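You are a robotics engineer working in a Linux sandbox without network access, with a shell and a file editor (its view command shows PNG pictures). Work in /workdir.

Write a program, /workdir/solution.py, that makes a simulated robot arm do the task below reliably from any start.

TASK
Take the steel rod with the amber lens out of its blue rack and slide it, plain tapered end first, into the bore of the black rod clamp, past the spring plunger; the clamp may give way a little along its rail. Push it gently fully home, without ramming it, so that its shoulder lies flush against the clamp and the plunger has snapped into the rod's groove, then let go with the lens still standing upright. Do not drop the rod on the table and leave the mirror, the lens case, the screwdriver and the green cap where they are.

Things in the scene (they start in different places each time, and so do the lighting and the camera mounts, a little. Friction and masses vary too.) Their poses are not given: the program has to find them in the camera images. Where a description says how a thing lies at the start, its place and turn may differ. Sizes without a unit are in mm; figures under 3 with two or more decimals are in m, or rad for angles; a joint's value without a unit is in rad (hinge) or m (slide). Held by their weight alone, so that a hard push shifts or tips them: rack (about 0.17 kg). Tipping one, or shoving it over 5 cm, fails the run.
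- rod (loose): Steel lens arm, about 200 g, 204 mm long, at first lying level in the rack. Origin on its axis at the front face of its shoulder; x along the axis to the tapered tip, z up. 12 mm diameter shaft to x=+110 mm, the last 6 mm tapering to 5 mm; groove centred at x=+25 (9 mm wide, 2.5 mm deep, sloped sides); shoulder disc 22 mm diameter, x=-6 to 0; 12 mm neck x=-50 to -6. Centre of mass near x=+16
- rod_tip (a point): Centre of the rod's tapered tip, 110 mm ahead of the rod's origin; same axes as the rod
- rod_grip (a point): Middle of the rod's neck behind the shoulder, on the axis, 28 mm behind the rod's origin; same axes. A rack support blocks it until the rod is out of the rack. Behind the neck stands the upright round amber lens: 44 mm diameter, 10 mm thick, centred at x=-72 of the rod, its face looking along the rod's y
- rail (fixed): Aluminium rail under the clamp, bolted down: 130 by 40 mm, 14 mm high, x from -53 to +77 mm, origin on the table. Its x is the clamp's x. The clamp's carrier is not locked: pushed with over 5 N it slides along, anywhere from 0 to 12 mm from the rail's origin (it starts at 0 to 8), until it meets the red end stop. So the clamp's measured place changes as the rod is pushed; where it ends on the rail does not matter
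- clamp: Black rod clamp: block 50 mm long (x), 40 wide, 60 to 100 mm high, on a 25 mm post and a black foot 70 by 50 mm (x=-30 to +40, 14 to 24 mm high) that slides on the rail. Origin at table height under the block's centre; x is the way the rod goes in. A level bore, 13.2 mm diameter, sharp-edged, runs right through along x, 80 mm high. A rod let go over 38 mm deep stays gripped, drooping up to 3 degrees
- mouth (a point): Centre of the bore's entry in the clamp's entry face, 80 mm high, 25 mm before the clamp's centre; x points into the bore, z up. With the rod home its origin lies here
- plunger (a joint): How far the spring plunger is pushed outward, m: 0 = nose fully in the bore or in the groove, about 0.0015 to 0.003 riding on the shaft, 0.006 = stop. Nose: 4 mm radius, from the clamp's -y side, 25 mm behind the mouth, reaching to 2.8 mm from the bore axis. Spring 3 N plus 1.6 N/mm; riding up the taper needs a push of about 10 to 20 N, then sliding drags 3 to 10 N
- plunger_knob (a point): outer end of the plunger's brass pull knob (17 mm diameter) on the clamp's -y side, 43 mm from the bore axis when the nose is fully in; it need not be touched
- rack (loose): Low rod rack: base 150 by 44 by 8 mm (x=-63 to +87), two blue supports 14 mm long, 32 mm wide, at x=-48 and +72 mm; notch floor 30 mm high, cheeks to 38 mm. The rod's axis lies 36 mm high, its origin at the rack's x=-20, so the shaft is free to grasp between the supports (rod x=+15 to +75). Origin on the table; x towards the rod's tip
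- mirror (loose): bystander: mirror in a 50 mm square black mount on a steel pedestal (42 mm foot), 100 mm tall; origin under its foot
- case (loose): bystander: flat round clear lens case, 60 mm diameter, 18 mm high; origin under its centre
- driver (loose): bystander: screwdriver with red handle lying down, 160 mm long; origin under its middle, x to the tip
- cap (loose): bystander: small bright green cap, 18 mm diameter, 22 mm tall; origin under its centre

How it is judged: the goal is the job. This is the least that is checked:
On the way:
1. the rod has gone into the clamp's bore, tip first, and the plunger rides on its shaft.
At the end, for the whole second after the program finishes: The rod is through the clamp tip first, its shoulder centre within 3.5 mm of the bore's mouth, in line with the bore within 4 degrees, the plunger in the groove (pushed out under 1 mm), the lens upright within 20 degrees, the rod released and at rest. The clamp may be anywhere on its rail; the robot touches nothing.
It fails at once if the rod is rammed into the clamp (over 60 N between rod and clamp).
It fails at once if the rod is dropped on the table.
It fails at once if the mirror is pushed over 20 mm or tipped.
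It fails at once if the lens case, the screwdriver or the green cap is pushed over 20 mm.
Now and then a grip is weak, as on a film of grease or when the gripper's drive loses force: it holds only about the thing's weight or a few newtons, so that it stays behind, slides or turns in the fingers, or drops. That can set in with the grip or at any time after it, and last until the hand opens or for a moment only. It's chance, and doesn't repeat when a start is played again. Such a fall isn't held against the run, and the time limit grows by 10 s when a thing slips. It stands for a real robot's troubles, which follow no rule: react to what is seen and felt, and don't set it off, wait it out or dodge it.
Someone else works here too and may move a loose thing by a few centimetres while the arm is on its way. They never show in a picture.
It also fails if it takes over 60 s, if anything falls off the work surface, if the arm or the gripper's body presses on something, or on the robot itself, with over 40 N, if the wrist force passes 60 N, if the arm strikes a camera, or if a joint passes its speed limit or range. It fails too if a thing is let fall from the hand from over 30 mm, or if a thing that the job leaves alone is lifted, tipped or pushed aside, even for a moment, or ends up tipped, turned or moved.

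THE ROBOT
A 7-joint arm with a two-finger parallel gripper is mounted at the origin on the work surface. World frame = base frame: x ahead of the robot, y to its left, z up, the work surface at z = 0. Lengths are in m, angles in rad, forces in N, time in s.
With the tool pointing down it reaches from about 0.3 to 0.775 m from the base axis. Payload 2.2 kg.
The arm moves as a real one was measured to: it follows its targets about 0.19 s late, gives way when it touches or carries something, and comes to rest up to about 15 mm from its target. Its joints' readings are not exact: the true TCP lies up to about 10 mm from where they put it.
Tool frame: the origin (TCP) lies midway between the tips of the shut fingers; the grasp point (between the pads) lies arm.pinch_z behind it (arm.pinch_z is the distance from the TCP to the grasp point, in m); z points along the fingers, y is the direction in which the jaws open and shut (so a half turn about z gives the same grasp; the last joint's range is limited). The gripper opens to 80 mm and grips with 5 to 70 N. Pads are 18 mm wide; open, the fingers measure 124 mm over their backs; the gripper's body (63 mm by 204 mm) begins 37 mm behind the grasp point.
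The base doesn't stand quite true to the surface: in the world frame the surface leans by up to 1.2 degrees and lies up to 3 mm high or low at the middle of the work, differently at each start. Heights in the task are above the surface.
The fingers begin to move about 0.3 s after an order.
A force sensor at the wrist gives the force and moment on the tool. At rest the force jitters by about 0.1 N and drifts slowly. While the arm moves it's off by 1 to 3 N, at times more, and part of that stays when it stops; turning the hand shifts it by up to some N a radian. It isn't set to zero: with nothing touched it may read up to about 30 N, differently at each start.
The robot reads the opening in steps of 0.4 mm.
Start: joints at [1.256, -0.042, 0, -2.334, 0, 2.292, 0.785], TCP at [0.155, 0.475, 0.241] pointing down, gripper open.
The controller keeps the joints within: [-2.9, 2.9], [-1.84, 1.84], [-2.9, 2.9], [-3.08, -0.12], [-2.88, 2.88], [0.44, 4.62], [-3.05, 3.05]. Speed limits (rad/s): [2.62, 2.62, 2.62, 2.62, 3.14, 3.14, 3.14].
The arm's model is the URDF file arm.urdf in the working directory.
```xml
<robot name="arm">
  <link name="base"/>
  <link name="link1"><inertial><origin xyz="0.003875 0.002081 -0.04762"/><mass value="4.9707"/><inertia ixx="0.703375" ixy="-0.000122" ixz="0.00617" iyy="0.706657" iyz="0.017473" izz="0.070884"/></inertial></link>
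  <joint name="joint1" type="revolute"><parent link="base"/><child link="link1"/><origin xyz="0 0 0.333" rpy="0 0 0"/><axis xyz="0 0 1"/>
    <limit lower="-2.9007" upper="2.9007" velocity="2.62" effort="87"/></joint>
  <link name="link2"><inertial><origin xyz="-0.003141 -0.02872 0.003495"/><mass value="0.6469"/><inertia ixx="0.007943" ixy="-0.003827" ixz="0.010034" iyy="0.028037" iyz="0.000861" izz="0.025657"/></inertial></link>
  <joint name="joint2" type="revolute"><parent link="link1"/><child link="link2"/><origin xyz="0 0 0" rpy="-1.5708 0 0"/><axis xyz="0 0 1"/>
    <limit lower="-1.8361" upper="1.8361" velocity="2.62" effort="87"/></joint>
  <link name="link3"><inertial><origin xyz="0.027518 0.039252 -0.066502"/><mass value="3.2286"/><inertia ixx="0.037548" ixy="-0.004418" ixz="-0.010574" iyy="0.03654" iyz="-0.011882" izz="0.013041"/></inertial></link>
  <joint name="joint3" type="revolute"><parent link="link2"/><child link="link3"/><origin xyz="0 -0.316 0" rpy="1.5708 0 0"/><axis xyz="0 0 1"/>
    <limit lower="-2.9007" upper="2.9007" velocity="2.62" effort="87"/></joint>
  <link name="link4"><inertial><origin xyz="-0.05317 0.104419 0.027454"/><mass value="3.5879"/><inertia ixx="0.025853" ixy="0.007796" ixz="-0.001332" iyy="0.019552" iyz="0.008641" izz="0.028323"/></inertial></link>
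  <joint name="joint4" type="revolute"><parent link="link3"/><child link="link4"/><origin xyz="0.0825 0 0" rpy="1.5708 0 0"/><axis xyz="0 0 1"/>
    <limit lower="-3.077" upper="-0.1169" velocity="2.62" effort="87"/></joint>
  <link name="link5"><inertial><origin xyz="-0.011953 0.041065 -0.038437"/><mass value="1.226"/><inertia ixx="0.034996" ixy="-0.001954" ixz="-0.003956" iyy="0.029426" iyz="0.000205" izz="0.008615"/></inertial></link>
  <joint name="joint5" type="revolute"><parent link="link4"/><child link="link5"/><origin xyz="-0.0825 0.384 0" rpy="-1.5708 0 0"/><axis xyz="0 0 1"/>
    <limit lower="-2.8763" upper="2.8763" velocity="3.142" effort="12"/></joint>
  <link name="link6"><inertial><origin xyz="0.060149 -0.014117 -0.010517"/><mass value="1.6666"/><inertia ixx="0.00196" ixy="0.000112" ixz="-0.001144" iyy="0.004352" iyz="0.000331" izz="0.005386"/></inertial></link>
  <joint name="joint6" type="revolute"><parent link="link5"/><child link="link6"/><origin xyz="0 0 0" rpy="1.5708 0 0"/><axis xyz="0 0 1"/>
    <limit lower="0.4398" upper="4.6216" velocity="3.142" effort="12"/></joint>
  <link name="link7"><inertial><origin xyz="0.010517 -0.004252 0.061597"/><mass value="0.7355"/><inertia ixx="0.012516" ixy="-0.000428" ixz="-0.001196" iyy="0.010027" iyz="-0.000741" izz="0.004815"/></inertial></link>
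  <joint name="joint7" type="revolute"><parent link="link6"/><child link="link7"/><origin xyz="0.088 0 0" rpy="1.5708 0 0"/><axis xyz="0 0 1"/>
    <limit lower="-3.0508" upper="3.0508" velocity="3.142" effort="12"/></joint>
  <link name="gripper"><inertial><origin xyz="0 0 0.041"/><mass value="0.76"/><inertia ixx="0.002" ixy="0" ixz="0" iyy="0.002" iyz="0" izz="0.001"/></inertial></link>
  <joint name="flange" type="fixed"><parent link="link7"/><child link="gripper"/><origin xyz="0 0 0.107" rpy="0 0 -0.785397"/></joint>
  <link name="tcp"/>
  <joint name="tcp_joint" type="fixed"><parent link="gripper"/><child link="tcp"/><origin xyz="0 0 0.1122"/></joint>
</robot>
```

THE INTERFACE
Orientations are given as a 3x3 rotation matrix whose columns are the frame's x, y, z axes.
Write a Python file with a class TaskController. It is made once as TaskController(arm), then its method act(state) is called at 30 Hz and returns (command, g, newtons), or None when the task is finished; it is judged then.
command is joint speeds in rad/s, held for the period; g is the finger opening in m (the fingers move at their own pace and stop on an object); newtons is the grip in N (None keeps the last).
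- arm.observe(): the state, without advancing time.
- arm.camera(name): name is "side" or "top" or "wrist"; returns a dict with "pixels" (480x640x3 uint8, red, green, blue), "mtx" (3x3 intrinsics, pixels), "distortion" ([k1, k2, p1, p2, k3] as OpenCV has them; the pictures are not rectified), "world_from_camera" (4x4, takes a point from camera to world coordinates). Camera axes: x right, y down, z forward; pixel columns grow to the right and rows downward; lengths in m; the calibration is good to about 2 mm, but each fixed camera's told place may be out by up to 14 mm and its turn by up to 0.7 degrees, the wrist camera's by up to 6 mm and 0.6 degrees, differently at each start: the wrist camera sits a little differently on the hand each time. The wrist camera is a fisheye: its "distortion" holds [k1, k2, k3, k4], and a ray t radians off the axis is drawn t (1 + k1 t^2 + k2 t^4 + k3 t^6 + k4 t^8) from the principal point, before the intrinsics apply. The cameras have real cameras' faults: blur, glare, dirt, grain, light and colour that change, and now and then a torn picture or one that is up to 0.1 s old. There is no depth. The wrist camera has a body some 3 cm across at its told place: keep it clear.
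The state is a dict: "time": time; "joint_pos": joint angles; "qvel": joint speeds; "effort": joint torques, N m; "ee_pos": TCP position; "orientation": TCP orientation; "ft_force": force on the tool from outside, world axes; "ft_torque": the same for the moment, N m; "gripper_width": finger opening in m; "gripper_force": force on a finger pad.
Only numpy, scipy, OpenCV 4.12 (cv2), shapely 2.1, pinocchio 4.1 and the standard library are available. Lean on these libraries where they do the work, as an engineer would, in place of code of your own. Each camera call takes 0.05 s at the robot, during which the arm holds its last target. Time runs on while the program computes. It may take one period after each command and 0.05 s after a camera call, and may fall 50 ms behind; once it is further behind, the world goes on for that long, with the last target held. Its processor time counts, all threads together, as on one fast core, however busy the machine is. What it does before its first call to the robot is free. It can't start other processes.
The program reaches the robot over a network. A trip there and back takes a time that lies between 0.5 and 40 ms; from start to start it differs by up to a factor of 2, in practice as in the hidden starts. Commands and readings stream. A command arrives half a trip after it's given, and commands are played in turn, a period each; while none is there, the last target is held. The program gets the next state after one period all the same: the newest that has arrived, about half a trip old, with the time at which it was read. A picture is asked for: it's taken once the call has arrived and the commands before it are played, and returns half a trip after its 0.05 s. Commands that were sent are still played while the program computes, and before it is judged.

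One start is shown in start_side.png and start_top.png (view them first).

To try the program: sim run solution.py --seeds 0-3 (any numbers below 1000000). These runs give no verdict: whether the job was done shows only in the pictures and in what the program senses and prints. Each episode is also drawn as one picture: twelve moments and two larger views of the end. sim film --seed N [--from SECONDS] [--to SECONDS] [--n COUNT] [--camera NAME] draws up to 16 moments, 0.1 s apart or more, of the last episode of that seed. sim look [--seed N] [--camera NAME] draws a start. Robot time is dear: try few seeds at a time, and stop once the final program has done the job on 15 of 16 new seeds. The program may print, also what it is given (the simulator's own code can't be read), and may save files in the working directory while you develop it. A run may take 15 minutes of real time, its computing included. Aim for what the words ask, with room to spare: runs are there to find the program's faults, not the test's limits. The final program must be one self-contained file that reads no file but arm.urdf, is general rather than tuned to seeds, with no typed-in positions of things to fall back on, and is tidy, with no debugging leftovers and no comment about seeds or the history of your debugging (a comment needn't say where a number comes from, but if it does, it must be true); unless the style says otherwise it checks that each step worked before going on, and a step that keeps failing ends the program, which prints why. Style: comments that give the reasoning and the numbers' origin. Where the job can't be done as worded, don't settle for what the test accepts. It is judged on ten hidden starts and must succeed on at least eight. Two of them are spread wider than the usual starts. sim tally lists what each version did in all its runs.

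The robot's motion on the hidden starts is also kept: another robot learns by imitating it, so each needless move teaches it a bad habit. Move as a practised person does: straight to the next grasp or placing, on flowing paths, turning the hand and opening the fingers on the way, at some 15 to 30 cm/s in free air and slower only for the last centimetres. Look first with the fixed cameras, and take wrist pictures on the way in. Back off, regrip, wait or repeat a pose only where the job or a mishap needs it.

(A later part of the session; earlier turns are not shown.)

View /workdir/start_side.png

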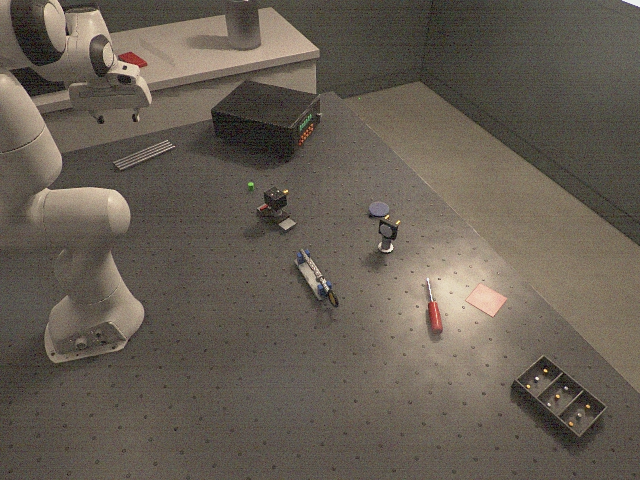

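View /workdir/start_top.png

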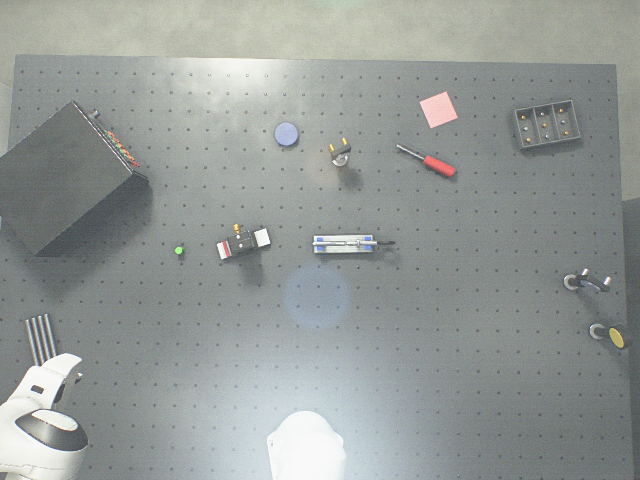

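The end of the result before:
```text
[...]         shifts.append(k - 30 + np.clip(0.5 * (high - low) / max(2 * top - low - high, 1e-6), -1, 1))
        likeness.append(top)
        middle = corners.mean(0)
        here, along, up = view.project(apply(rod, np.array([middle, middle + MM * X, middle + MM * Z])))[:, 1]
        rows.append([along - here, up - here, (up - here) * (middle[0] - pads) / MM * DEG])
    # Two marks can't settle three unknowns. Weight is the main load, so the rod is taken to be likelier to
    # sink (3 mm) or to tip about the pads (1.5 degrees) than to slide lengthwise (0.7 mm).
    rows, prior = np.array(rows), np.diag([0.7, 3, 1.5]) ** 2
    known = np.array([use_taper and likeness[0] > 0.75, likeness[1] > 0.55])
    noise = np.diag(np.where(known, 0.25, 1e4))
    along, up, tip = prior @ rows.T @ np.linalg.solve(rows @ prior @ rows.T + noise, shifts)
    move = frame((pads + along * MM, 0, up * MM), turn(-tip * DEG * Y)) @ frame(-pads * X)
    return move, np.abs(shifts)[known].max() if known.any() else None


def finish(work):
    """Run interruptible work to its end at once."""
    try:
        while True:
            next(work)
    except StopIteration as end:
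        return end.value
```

```bash
cd /workdir && sed -n 258,575p d_task.py
```

```bash
cd /workdir && sed -n 286,340p b_vision.py; cat rep.py; python rep.py 107 6.5 18.5
```

```text
    def resting(self, pose, tilt):
        """How a rod with that place, heading and lens tilt lies: with its centre of mass as low as it will go."""
        flat = self.standing(pose, 0.0)
        x = np.arange(-92.0, 105, 4)[:, None]
        ring = np.sqrt(np.maximum(22 ** 2 - (x + 72) ** 2, 0))
        round_ = np.where((x >= -6) & (x <= 0), 11, 6)
        around = np.arange(12) * np.pi / 6
        y, z = np.where(ring > 0, 5, round_) * np.cos(around), np.where(ring > 0, ring, round_) * np.sin(around)
        skin = np.stack([x + 0 * y, y, z], -1).reshape(-1, 3) @ turn(tilt * X).T * MM
        slopes = np.arange(-0.3, 0.3, 0.004)
        heights = (self.ground(apply(flat, skin)) - skin[:, 2] + slopes[:, None] * (skin[:, 0] - 16 * MM)).max(1)
        return flat @ frame((16 * MM, 0, heights.min()), turn(slopes[heights.argmin()] * Y)) @ frame(-16 * MM * X)

    def follow_gleam(self, view, rod):
        """The resting pose near `rod` that looks most like the rod, by a narrowing random search."""
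        noise = np.random.default_rng(0)
        for scale in (1, 0.6, 0.3):
            rod = self.resting(rod, self.tilt)
            trials = noise.normal(0, scale * np.array([6 * MM, 2 * MM, 1.5 * DEG]), (600, 3))
            scores = rate_gleam(view, apply(rod, placed(GLEAM, trials)))
            x, y, angle = trials[np.argsort(scores)[-5:]].mean(0)
            rod = rod @ frame((x, y, 0), turn(angle * Z))
            yield
        return Fix(self.resting(rod, self.tilt), score=scores.max())

    def see_fallen_rod(self, view):
        """Search beneath the hand, at the heights of table and rack. A falling rod roughly keeps its heading."""
        yield from self.see_table(view)
        beneath = view.hand[0] @ frame(rotation=TOOL_DOWN)
        best = Fix(frame())
        for height, pitch in ((13, 4), (26, -4), (40, 3)):
            centre = self.standing(beneath, height * MM)
            points = GLEAM @ turn(pitch * DEG * Y).T
            trials = np.stack(np.meshgrid(np.arange(-130, 131, 6) * MM, np.arange(-100, 101, 2.5) * MM,
                                          np.arange(-40, 41, 2.5) * DEG), -1).reshape(-1, 3)
            scores = np.concatenate([rate_gleam(view, cv2.transform(placed(points, some), centre[:3]))
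                                     for some in np.array_split(trials, 60)])
            x, y, angle = trials[scores.argmax()]
            fix = yield from self.follow_gleam(view, centre @ frame((x, y, 0), turn(angle * Z)))
            best = max(best, fix, key=lambda f: f.score)
        if best.score < 0.55:
            return False
        guesses = [Fix(self.resting(best.pose, t) @ frame(rotation=turn(t * X))) for t in np.arange(-75, 91, 15) * DEG]
        lens = yield from fit_best(view, lens_shape, guesses, (2.5, 1.5, 1, 6, 0, 0, 0), keep=len(guesses))
        self.tilt = np.arctan(lens.pose[2, 1] / lens.pose[2, 2])
        self.fallen = (yield from self.follow_gleam(view, best.pose)).pose
        return True

    def obstacles(self):
        """Points on the two things tall enough to meet the hand or the carried rod."""
        mirror = [(x, y, z) for x in (-26, 8) for y in (-25, 0, 25) for z in (-25, 0, 25)]
        clamp = [(x, y, z) for x in (0, 25, 50) for y in (-20, 20) for z in (0, 22)] + [(25, -45, 9)]
        return np.r_[apply(self.mirror.pose, np.array(mirror) * MM), apply(self.clamp.pose, np.array(clamp) * MM)]

    def clearance(self, pose, low, high):
        """From the nearest obstacle to a box (mm) in the given frame; negative inside."""
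        points = apply(inverse(pose), self.obstacles())
        outside = np.maximum(np.array(low) * MM - points, points - np.array(high) * MM)
        return (np.linalg.norm(outside.clip(0), axis=1) + outside.max(1).clip(None, 0)).min()

    def hand_clearance(self, tool):
        """For the gripper's body, the backs of the fingers when 36 mm apart, and the camera."""
        return min(self.clearance(tool, (-32, -102, -200), (32, 102, -46)),
                   self.clearance(tool, (-11, -41, -46), (11, 41, -25)),
                   self.clearance(tool, (30, -15, -200), (88, 25, -73)))


# ---------------------------------------------------------------- the job

class TaskController:
    GRIP = 60.0  # N; the pads' friction has to carry the 20 N push past the plunger
    ROD_WEIGHT = 2.0  # N
    CLEAR_GAP = 36 * MM  # lets the fingers pass the 22 mm shoulder
    RUN_IN = 3 * MM  # the tip is this far before the mouth when carrying becomes pushing

    def __init__(self, arm):
        self.arm, self.servo, self.scene = arm, Servo(), Scene()
        self.job = self.run()
        self.state = self.pose = None  # the newest readings; the tool pose wanted now
        self.gap, self.load, self.pushing = 0.08, np.zeros(3), None
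        self.roll = 0.0  # of the hand about the rod
        self.firm_time = 0.0  # when the pads last pressed with their full force
        self.clock, self.dt = 0.0, DT
        self.camera_mount = None  # the wrist camera's told pose in the tool frame
        self.seating_force = 14.0  # N; the rod drags 10 at most, the clamp on its rail 5
        self.forces = deque(maxlen=9)
        self.watcher = None  # what to do with wrist pictures; none are taken while it is None
        self.shooting = self.analysis = None
        self.shot_time = -np.inf

    def act(self, state):
        self.state = state
        try:
            return next(self.job, None)
        except Failure as why:
            print(f"Giving up: {why}.")
            return None

    @property
    def tool(self):
        return frame(self.state["ee_pos"], self.state["orientation"])

    @property
    def time(self):
        return self.state["time"]

    @property
    def firm(self):
        """A sound grip reads within 1 N of the force ordered; a weak one reads less, if only by a little."""
        return self.state["gripper_force"] > self.GRIP - 2

    # ------------------------------------------------------------ one period

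    def wrist_view(self):
        shot = self.arm.camera("wrist")
        if self.camera_mount is None:  # the first picture is taken at rest, so its pose and the tool's agree
            self.camera_mount = inverse(self.tool) @ shot["world_from_camera"]
        tool = shot["world_from_camera"] @ inverse(self.camera_mount)
        speed = np.linalg.norm(self.servo.jacobian(self.state["joint_pos"], self.servo.tcp)[:3] @ self.state["qvel"])
        return View(shot, tool @ frame(self.scene.mount_error) @ self.camera_mount,
                    (tool, self.state["gripper_width"], self.scene.holding), speed)

    def tick(self):
        """Send one command, then use the time left over for pictures."""
        self.clock += self.dt
        yield self.servo.command(self.state, self.pose, self.clock, self.dt, self.load, self.pushing), self.gap, self.GRIP
        self.forces.append(self.state["ft_force"])
        if self.firm:
            self.firm_time = self.time
        elif self.gap == 0:
            self.scene.weakened = 2
        slices = 2
        if self.shooting:
            self.analysis, self.shot_time, slices = self.shooting(self.wrist_view()), self.time, 5
        try:
            for _ in range(slices if self.analysis else 0):
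                next(self.analysis)
        except StopIteration:
            self.analysis = None
        self.shooting = self.watcher if self.analysis is None and self.time - self.shot_time > 0.22 else None
        # The target stands still for the 0.05 s of a picture. Making up half of that before and half after
        # keeps the arm's speed even. A longer hold-up is not made up.
        now = self.time + (0.05 if self.shot_time == self.time else 0)
        self.clock = max(self.clock, now - 0.12)
        self.dt = float(np.clip(now + (0.025 if self.shooting else 0) - self.clock, DT / 2, 2 * DT))

    def wait(self, seconds, until=lambda: False):
        end = self.time + seconds
        while self.time < end and not until():
            yield from self.tick()

    def watch(self, watcher):
        """Change what pictures are used for, dropping any that is half digested."""
        self.watcher, self.shooting, self.analysis, self.shot_time = watcher, None, None, -np.inf

    def look(self, watcher):
        """Digest one picture at once; for when the hand is at rest anyway."""
        self.watch(None)
        return finish(watcher(self.wrist_view()))

    # ------------------------------------------------------------ moves

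    def travel(self, path, goal=None, speed=0.27, creep=(0.0, 0.05), end_speed=0.0, may_go=lambda left: True):
        """Follow a path, bending it smoothly to wherever `goal()` has got to. The last `creep[0]` are taken
        at speed `creep[1]`. `may_go(distance left)` is asked every period and can hold the hand back. If it
        raises a Setback, the hand first brakes gently along the path."""
        done, pace, trouble = 0.0, 0.0, None
        bend, bend_rate = np.zeros(6), np.zeros(6)
        deadline = self.time + path.length / speed + 6
        while self.time < deadline:
            end = goal() if goal else path.end
            pending = np.r_[end[:3, 3] - path.end[:3, 3], pin.log3(end[:3, :3] @ path.end[:3, :3].T)] - bend
            wanted = np.r_[capped(6 * pending[:3], 0.12), capped(6 * pending[3:], 0.7)]
            bend_rate += (wanted - bend_rate) * (1 - np.exp(-20 * self.dt))
            bend += bend_rate * self.dt
            unbent = np.linalg.norm(pending[:3]) + 0.1 * np.linalg.norm(pending[3:])  # at the rod's tip
            left = path.length - done
            allowed = min(speed, path.top_speed, np.sqrt(creep[1] ** 2 + 0.7 * max(left - creep[0], 0)),
                          np.sqrt(end_speed ** 2 + 0.7 * left) + 0.002)  # braking at 0.35 m/s^2
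            try:
                free = not trouble and may_go(left)
            except Setback as why:
                free, trouble = False, why
            if trouble and pace == 0:
                raise trouble
            if not free or unbent > 0.5 * left + 1.5 * MM:
                allowed = min(allowed, max(pace - 0.8 * self.dt, 0))
            elif left <= 0:
                return
            pace = min(allowed, pace + 0.6 * self.dt)
            done = min(done + pace * self.dt, path.length)
            pose = path.at(done)
            self.pose = frame(pose[:3, 3] + bend[:3], turn(bend[3:]) @ pose[:3, :3])
            yield from self.tick()
        raise Setback("the wrist camera gives no steady place to go to")

    def push(self, start, distance, speed, limit, give_up=lambda gone: False):
        """Slide the rod up to `distance` along the bore, on the line through the tool pose `start`. `speed` and
        the force `limit` are functions of the distance gone. Across the bore the arm stays soft, so the bore
        guides the rod. Returns how far the hand went and whether it met a stop."""
        axis, weight, line_up = self.scene.clamp.pose[:3, 0], self.load, Path(self.pose, start)
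        zero = np.median(self.forces, axis=0)  # the sensor's offset, freshly taken since it drifts
        planned = felt = 0.0
        trail = deque(maxlen=6)
        begun = self.time
        while True:
            self.check_held()
            gone = (self.state["ee_pos"] - start[:3, 3]) @ axis
            felt += 0.4 * (max((zero - self.state["ft_force"]) @ axis, 0) - felt)
            trail.append(gone)
            stopped = felt > 0.8 * limit(gone) and len(trail) == trail.maxlen and np.ptp(trail) < 0.4 * MM
            if stopped or gone > distance - 3 * MM or give_up(gone) or self.time > begun + 6:
                return gone, stopped
            # Answering half the resistance directly halves the spring's wind-up, and so the lurch when it ends.
            self.load, self.pushing = weight + 0.5 * felt * axis, (axis, limit(gone))
            planned = min(planned + speed(gone) * self.dt, gone + 25 * MM, distance + 0.5 * felt / Servo.PUSH_STIFFNESS)
            self.pose = frame(planned * axis) @ line_up.at(line_up.length * min(1, (self.time - begun) / 0.4))
            yield from self.tick()

    def ease_off(self):
        """Take the push away over 0.3 s, and stay where the hand has got to."""
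        if self.pushing:
            axis, limit = self.pushing
            for share in np.linspace(1, 0, 9):
                self.pushing = axis, limit * share ** 2
                yield from self.tick()
        self.load, self.pushing, self.pose = self.load * Z, None, self.tool
        self.servo.rest_at(self.state["joint_pos"])

    def let_go(self, watcher=None):
        """The fingers need 0.3 s to start, just the time to ease off. `watcher` gets one sharp picture then."""
        self.gap = self.CLEAR_GAP
        yield from self.ease_off()
        self.scene.holding, self.load = None, np.zeros(3)
        yield from self.tick()
        seen = watcher and self.look(watcher)
        yield from self.tick()
        yield from self.wait(1.5, lambda: self.state["gripper_width"] > 13 * MM and self.state["gripper_force"] < 3)
        if self.state["gripper_width"] <= 13 * MM:
            raise Failure("the fingers don't open")
        return seen

    def check_held(self):
        """On the rod the fingers read 10 to 12 mm; less means it is out, or going."""
        if self.state["gripper_width"] < 8 * MM:
            raise Setback("the rod has slipped out of the fingers")

    def pressing(self, zero, newtons):
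        """Has the hand met something? `newtons` must be well over the sensor's error of some 3 N in motion."""
        return np.linalg.norm(np.mean(list(self.forces)[-3:], axis=0) - zero) > newtons

    def grasp_pose(self, rod, along, roll):
        """The tool pose that has the rod 1 mm above the middle of the pads, rolled about it by `roll`. For a
        rod on the table, the fingertips stop 3 mm above that."""
        on_axis = rod @ frame(along * X, turn(roll * X) @ TOOL_DOWN)
        return on_axis @ frame(min(self.arm.pinch_z + MM, (inverse(self.scene.table) @ on_axis)[2, 3] - 3 * MM) * Z)

    def free_roll(self, rod, along, wanted=0.0, stroke=0.0):
        """The roll nearest to `wanted` that is within the arm's reach and keeps the wide hand 15 mm from mirror
        and clamp (or as near to that as can be), there and `stroke` further along the rod's line. At 25 degrees
        the hand's low end is still 25 mm above the table at the rack."""
        best, most = 0.0, -np.inf
        for roll in sorted(np.arange(-25, 25.1, 2.5) * DEG, key=lambda roll: abs(roll - wanted)):
            poses = [self.grasp_pose(rod, x, roll) for x in {along, along + stroke}]
            room = min(map(self.scene.hand_clearance, poses))
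            if room > most and all(map(self.servo.reaches, poses)):
                best, most = roll, room
            if most > 15 * MM:
                break
        return best

    def close(self):
        self.gap = 0.0
        widths = deque([np.inf], maxlen=5)

        def shut():  # a weak drive never reaches its force, but the fingers do stop
            widths.append(self.state["gripper_width"])
            return self.firm or max(widths) < 12.5 * MM

        yield from self.wait(1.3, shut)
        if not 8 * MM < self.state["gripper_width"] < 14 * MM:
            raise Setback("the fingers did not shut on the rod")
        self.scene.weakened = 0

    def turn_to(self, roll):
        """Note a roll of the hand that takes the held rod, and so the lens, along."""
        self.scene.tilt += roll - self.roll
        self.roll = roll

    # ------------------------------------------------------------ steps

    def way_down(self, end):
        """A curve that comes down on `end` from above, passing over the clamp if it starts far off."""
        start, place = self.pose[:3, 3], end[:3, 3]
        across = np.linalg.norm((place - start)[:2])
        if across < 0.2:
            rise = min(1.5 * across, 0.06)
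            return Path(self.pose, end, [place + rise * Z, place + rise / 2 * Z], (0, 0.03))
        halfway = (start + place + 0.15 * Z) / 2
        halfway[:2] *= max(1, 0.42 / np.linalg.norm(halfway[:2]))  # round the base, not across it
        return Path(self.pose, end, [halfway, place + 0.15 * Z, place + 0.06 * Z], (0, 0.1))

    def fallen_grasp(self):
        """Where to take a fallen rod: as near its centre of mass as the fingers find room beside it."""
        scene = self.scene
        fingers = np.array([(x, s * y, z) for x in (-12, 0, 12) for s in (-1, 1)
                            for y, z in ((10, 0), (20, 0), (29, 0), (40, -33))]) * MM
        options = []
        for along in (SHAFT_GRIP, 30 * MM, 42 * MM, 52 * MM):
            tool = self.grasp_pose(scene.rod, along, 0.0)
            points = apply(tool, fingers)
            room = (apply(inverse(scene.table), points)[:, 2] - scene.ground(points)).min()
            options.append((min(room, scene.hand_clearance(tool) - 3 * MM, 0), -along))
        room, along = max(options)
        if room < -6 * MM:
            raise Failure("the rod has fallen where the hand can't reach it")
        return -along
```

```text
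    def colours(self):
        """Colour evidence against the local median, which takes out colour casts, glare and shade."""
        small = cv2.medianBlur(cv2.resize(self.pixels, (80, 60), interpolation=cv2.INTER_AREA), 21 if self.hand else 9)
        r, g, b = cv2.split(self.smooth - cv2.resize(small, (640, 480)))
        cool = np.tanh((b - r) / 50)
        return {"blue": np.maximum(cool, 0), "brass": np.maximum(np.minimum(-cool, np.tanh((g - b) / 25)), 0),
                "red": np.tanh(np.maximum(r - g, 0) / 50), "light": np.tanh((r + g + b) / 75)}

    @cached_property
    def edge_field(self):
        """Edge directions at half size, as cosine and sine of the doubled angle so that polarity drops out.
        Faint and strong edges count alike, and each is smeared to a few pixels' width."""
        grey = cv2.sqrt(cv2.pyrDown(cv2.cvtColor(self.pixels, cv2.COLOR_RGB2GRAY).astype(np.float32)) + 5)
        gx, gy = cv2.Sobel(grey, -1, 1, 0), cv2.Sobel(grey, -1, 0, 1)
        energy = gx * gx + gy * gy
        energy += 0.5 + 8 * np.median(energy[::4, ::4])
        return cv2.GaussianBlur(cv2.merge([(gx * gx - gy * gy) / energy, 2 * gx * gy / energy]), (0, 0), 0.8)


def lookup(image, uv, border=cv2.BORDER_CONSTANT):
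    return cv2.remap(image, uv.astype(np.float32), None, cv2.INTER_LINEAR, borderMode=border)


def placed(points, poses):
    """The points, turned about z and shifted, for each row (x, y, angle) of `poses`."""
    (x, y, angle), (px, py, pz) = poses.astype(np.float32).T[..., None], points.astype(np.float32).T
    c, s = np.cos(angle), np.sin(angle)
    return cv2.merge([x + c * px - s * py, y + s * px + c * py, 0 * c + pz])


def find_spots(view, model, near=None, reach=0.0, swing=np.pi):
    """Search place and heading of a standing thing by its colours: anywhere, or within `reach` and `swing`
    of the pose `near`. A generator, like all slow work here: it yields where it may be interrupted."""
    height, spots = model
    height = height * MM if near is None else near[2, 3]
    points = np.array([s[:3] for s in spots]) * MM
    names, weights = np.array([s[3] for s in spots]), np.array([s[4] for s in spots], float)
    full = np.abs(weights[(weights > 0) | (names == "light")]).sum()

    def rate(poses):
        uv = view.project(placed(points + height * Z, poses))
        return sum(lookup(view.colours[n], uv[:, names == n]) @ weights[names == n] for n in set(names)) / full

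    yield
    evidence = view.colours[names[0]]
    yield
    yield
    rows, columns = np.nonzero(evidence > 0.3)
    if len(rows) == 0:
        return Fix(frame())
    order = np.argsort(-cv2.blur(evidence, (3, 3))[rows, columns])[:6000]
    anchors = view.on_plane(np.c_[columns, rows][order], height + points[0, 2])[:, :2]
    if near is None:  # in front of the robot and not far outside its reach
        distance = np.linalg.norm(anchors, axis=1)
        anchors = anchors[(distance > 0.2) & (distance < 0.9) & (anchors[:, 0] > 0.1)]
from dev import *
from plot import plot
import sys
exec(open('c_servo.py').read()+open('d_task.py').read())
def load(s): return pickle.load(open(f'd/run{s}.pkl','rb'))
def vw(L,f): return View(L['shots'][f['i']]['shot'],f['pose'],f['hand'])
if __name__=='__main__':
  L=load(sys.argv[1]);o=[];t0,t1=map(float,sys.argv[2:4]) if len(sys.argv)>2 else (0,99)
  for i,s in enumerate(L['shots']):
    if not t0<=s['t']<=t1: continue
    tb=[x for x in L['tables'] if x['i']==i];b=s['pose'][:3,3]*(1,1,0)
    print(f"#{i} t={s['t']:.2f} v={s['speed']:.3f} z={s['pose'][2,3]:.3f}",'table',[None if x['table'] is None else ((apply(x['table']@inverse(x['guess']),b)-b)*1e3,x['table'][:2,2]/DEG) for x in tb])
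    F=[f for f in L['fits'] if f['i']==i];best={}
    for f in F:
        x=Fix(**f['fix'])
        if f['shape']=='steel_shape' and s['hand'][2] is not None: H=inverse(f['hand'][0])@x.pose;print('     held tip',apply(H,.11*X)*1e3,H[1:3,0]/DEG,f'{x.score:.2f}/{x.extent:.0f}')
        elif f['shape']=='finger_shape': print('     fingers',(inverse(f['hand'][0])@x.pose)[:3,3]*1e3,round(x.score,2))
        else: print('    ',f['shape'][:-6],desc(x),f"@{f['t']:.2f}")
        if f['shape'] not in best or x.evidence>best[f['shape']][0].evidence: best[f['shape']]=x,f
    for k,(x,f) in best.items():
        if k!='finger_shape':
            im=draw(vw(L,f),[(globals()[k],x)],(320,320));cv2.putText(im,f'{i} {x.score:.2f}',(3,15),0,.5,(0,255,255));o.append(im)
  sheet(o,6)
  K=[a for a in L['ticks'] if t0<=a['time']<=t1];g=lambda k:np.array([a[k] for a in K]);t=g('time');C=K[-1]['clamp'];R=C[:3,:3]
  plot(t,[('speed',np.linalg.norm(np.gradient(g('ee_pos'),t,axis=0),axis=1)),('err mm',g('err')[:,:3]@R*1e3),('err deg',g('err')[:,3:]@R/DEG),('F',(g('ft_force')-g('ft_force')[0])@R),('M',(g('ft_torque')-g('ft_torque')[0])@R),('grip',np.c_[g('gripper_width')*1e3,g('gripper_force')]),('pos',(apply(inverse(C),g('ee_pos'))*1e3).clip(-120,30)),('dt',np.r_[0,np.diff(t)]),('u',g('u'))])
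#24 t=6.61 v=0.212 z=0.175 table [(array([ 1.58, -2.26, -0.3 ]), array([-0.01,  1.03]))]
     held tip [ 93.18  -0.37 -10.42] [0.06 0.17] 0.55/88
#25 t=6.89 v=0.193 z=0.170 table [(array([ 0.09, -1.38,  0.07]), array([-0.09,  1.06]))]
     held tip [ 93.16  -0.42 -10.42] [0.03 0.17] 0.46/88
#26 t=7.17 v=0.099 z=0.165 table [(array([ 0.89, -0.87,  0.84]), array([-0.02,  1.11]))]
     held tip [ 93.13  -0.52 -10.42] [-0.05  0.17] 0.45/88
#27 t=7.46 v=0.036 z=0.164 table [(array([0.94, 0.11, 0.29]), array([-0.03,  1.06]))]
     clamp p=[637.95  61.    84.36] yaw=100.9 n=[-0.03  1.01] sl=-7.4 sc=0.29/107 @7.54
     clamp p=[653.22  91.69  84.27] yaw=99.7 n=[-0.08  1.  ] sl=-4.9 sc=0.59/67 @7.64
     held tip [ 93.09  -0.57 -10.42] [-0.11  0.17] 0.58/88
#28 t=7.74 v=0.020 z=0.166 table [(array([0.61, 0.23, 0.18]), array([-0.01,  1.07]))]
     clamp p=[653.36  91.67  83.89] yaw=98.9 n=[-0.02  1.04] sl=-4.6 sc=0.58/89 @7.83
     held tip [ 93.06  -0.55 -10.42] [-0.12  0.17] 0.59/88
#29 t=8.00 v=0.090 z=0.166 table [(array([ 0.48, -0.07,  0.4 ]), array([-0.05,  0.94]))]
     clamp p=[654.49  93.06  84.29] yaw=97.5 n=[-0.02  1.  ] sl=-7.0 sc=0.41/117 @8.08
     clamp p=[654.49  93.06  84.32] yaw=97.6 n=[-0.03  1.  ] sl=-7.0 sc=0.41/118 @8.18
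     held tip [ 93.03  -0.61 -10.42] [-0.15  0.17] 0.52/88
#30 t=8.28 v=0.034 z=0.164 table [(array([0.51, 0.24, 0.15]), array([-0.09,  0.92]))]
     clamp p=[653.77  91.55  84.34] yaw=98.9 n=[-0.07  0.95] sl=-4.4 sc=0.44/146 @8.37
     clamp p=[653.88  91.4   84.33] yaw=99.3 n=[-0.12  0.94] sl=-4.2 sc=0.46/146 @8.47
     held tip [93.15 -1.27 -8.8 ] [-0.44  0.21] 0.34/82
#31 t=8.57 v=0.009 z=0.164 table [(array([ 0.04,  0.18, -0.01]), array([-0.11,  0.89]))]
     clamp p=[653.88  91.02  84.61] yaw=99.9 n=[-0.1   0.91] sl=-3.4 sc=0.50/150 @8.65
     held tip [93.15 -1.29 -8.79] [-0.44  0.21] 0.35/82
#32 t=14.12 v=0.001 z=0.136 table [(array([-6.87,  4.46, -2.5 ]), array([0.06, 0.61]))]
     rack p=[ 368.77 -267.49   43.34] yaw=70.3 n=[0.01 0.7 ] sl=-0.2 sc=0.29/213 @14.20
     rack p=[ 369.52 -267.43   43.38] yaw=71.6 n=[-0.03  0.7 ] sl=-0.3 sc=0.30/214 @14.30
#33 t=14.40 v=0.020 z=0.129 table [(array([-1.  ,  0.84, -0.45]), array([0.05, 0.59]))]
     rack p=[ 369.12 -267.     42.78] yaw=71.3 n=[0.04 0.63] sl=0.1 sc=0.23/225 @14.48
     rack p=[ 369.84 -267.16   42.92] yaw=72.0 n=[0.03 0.63] sl=0.4 sc=0.23/225 @14.58
#34 t=14.68 v=0.017 z=0.128 table [(array([-0.19, -0.01, -0.15]), array([0.01, 0.55]))]
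#35 t=14.80 v=0.002 z=0.128 table [(array([0.08, 0.04, 0.01]), array([0.03, 0.55]))]
     held tip [92.64 -2.61 -8.82] [-0.7  -0.21] 0.27/82
#36 t=15.08 v=0.131 z=0.144 table [(array([ 0.14, -0.06,  0.49]), array([-0.04,  0.27]))]
     held tip [92.63 -2.69 -8.82] [-0.74 -0.21] 0.22/82
#37 t=15.37 v=0.211 z=0.173 table [(array([1.16, 0.18, 0.32]), array([-0.01,  0.52]))]
     held tip [92.64 -2.32 -8.82] [-0.66 -0.21] 0.20/82
#38 t=15.65 v=0.221 z=0.177 table [(array([ 1.92, -0.48,  0.3 ]), array([0.02, 0.73]))]
     held tip [92.63 -2.77 -8.82] [-0.75 -0.21] 0.25/82
#39 t=15.93 v=0.221 z=0.177 table [(array([ 1.57, -1.05,  0.02]), array([-0.01,  0.76]))]
     held tip [92.62 -2.64 -8.82] [-0.71 -0.21] 0.21/82
#40 t=16.22 v=0.218 z=0.176 table [(array([ 2.53, -0.81,  0.32]), array([-0.01,  0.81]))]
     held tip [92.63 -2.57 -8.82] [-0.67 -0.21] 0.23/82
#41 t=16.48 v=0.217 z=0.175 table [(array([ 0.81, -1.99,  0.2 ]), array([0.  , 0.68]))]
     held tip [92.64 -1.88 -8.82] [-0.4  -0.21] 0.23/82
#42 t=16.76 v=0.170 z=0.173 table [(array([ 1.67, -1.69,  0.51]), array([0.01, 0.53]))]
     held tip [92.64 -2.03 -8.82] [-0.49 -0.21] 0.21/82
#43 t=17.04 v=0.061 z=0.171 table [(array([ 0.68, -1.26,  0.22]), array([-0.08,  0.58]))]
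     clamp p=[651.84 101.13  84.49] yaw=100.5 n=[-0.04  0.59] sl=-5.6 sc=0.48/76 @17.12
     held tip [92.62 -2.74 -8.82] [-0.72 -0.21] 0.22/82
#44 t=17.32 v=0.060 z=0.170 table [(array([ 0.37, -0.04,  0.08]), array([-0.1 ,  0.55]))]
     clamp p=[651.55 100.73  84.54] yaw=100.7 n=[-0.08  0.57] sl=-6.9 sc=0.44/91 @17.41
     clamp p=[651.57 100.72  84.53] yaw=100.7 n=[-0.08  0.57] sl=-7.8 sc=0.42/93 @17.51
     held tip [92.63 -2.93 -8.82] [-0.74 -0.21] 0.24/82
#45 t=17.61 v=0.049 z=0.169 table [(array([0.5 , 0.12, 0.02]), array([-0.12,  0.5 ]))]
```

View /workdir/m.png

View /workdir/p.png

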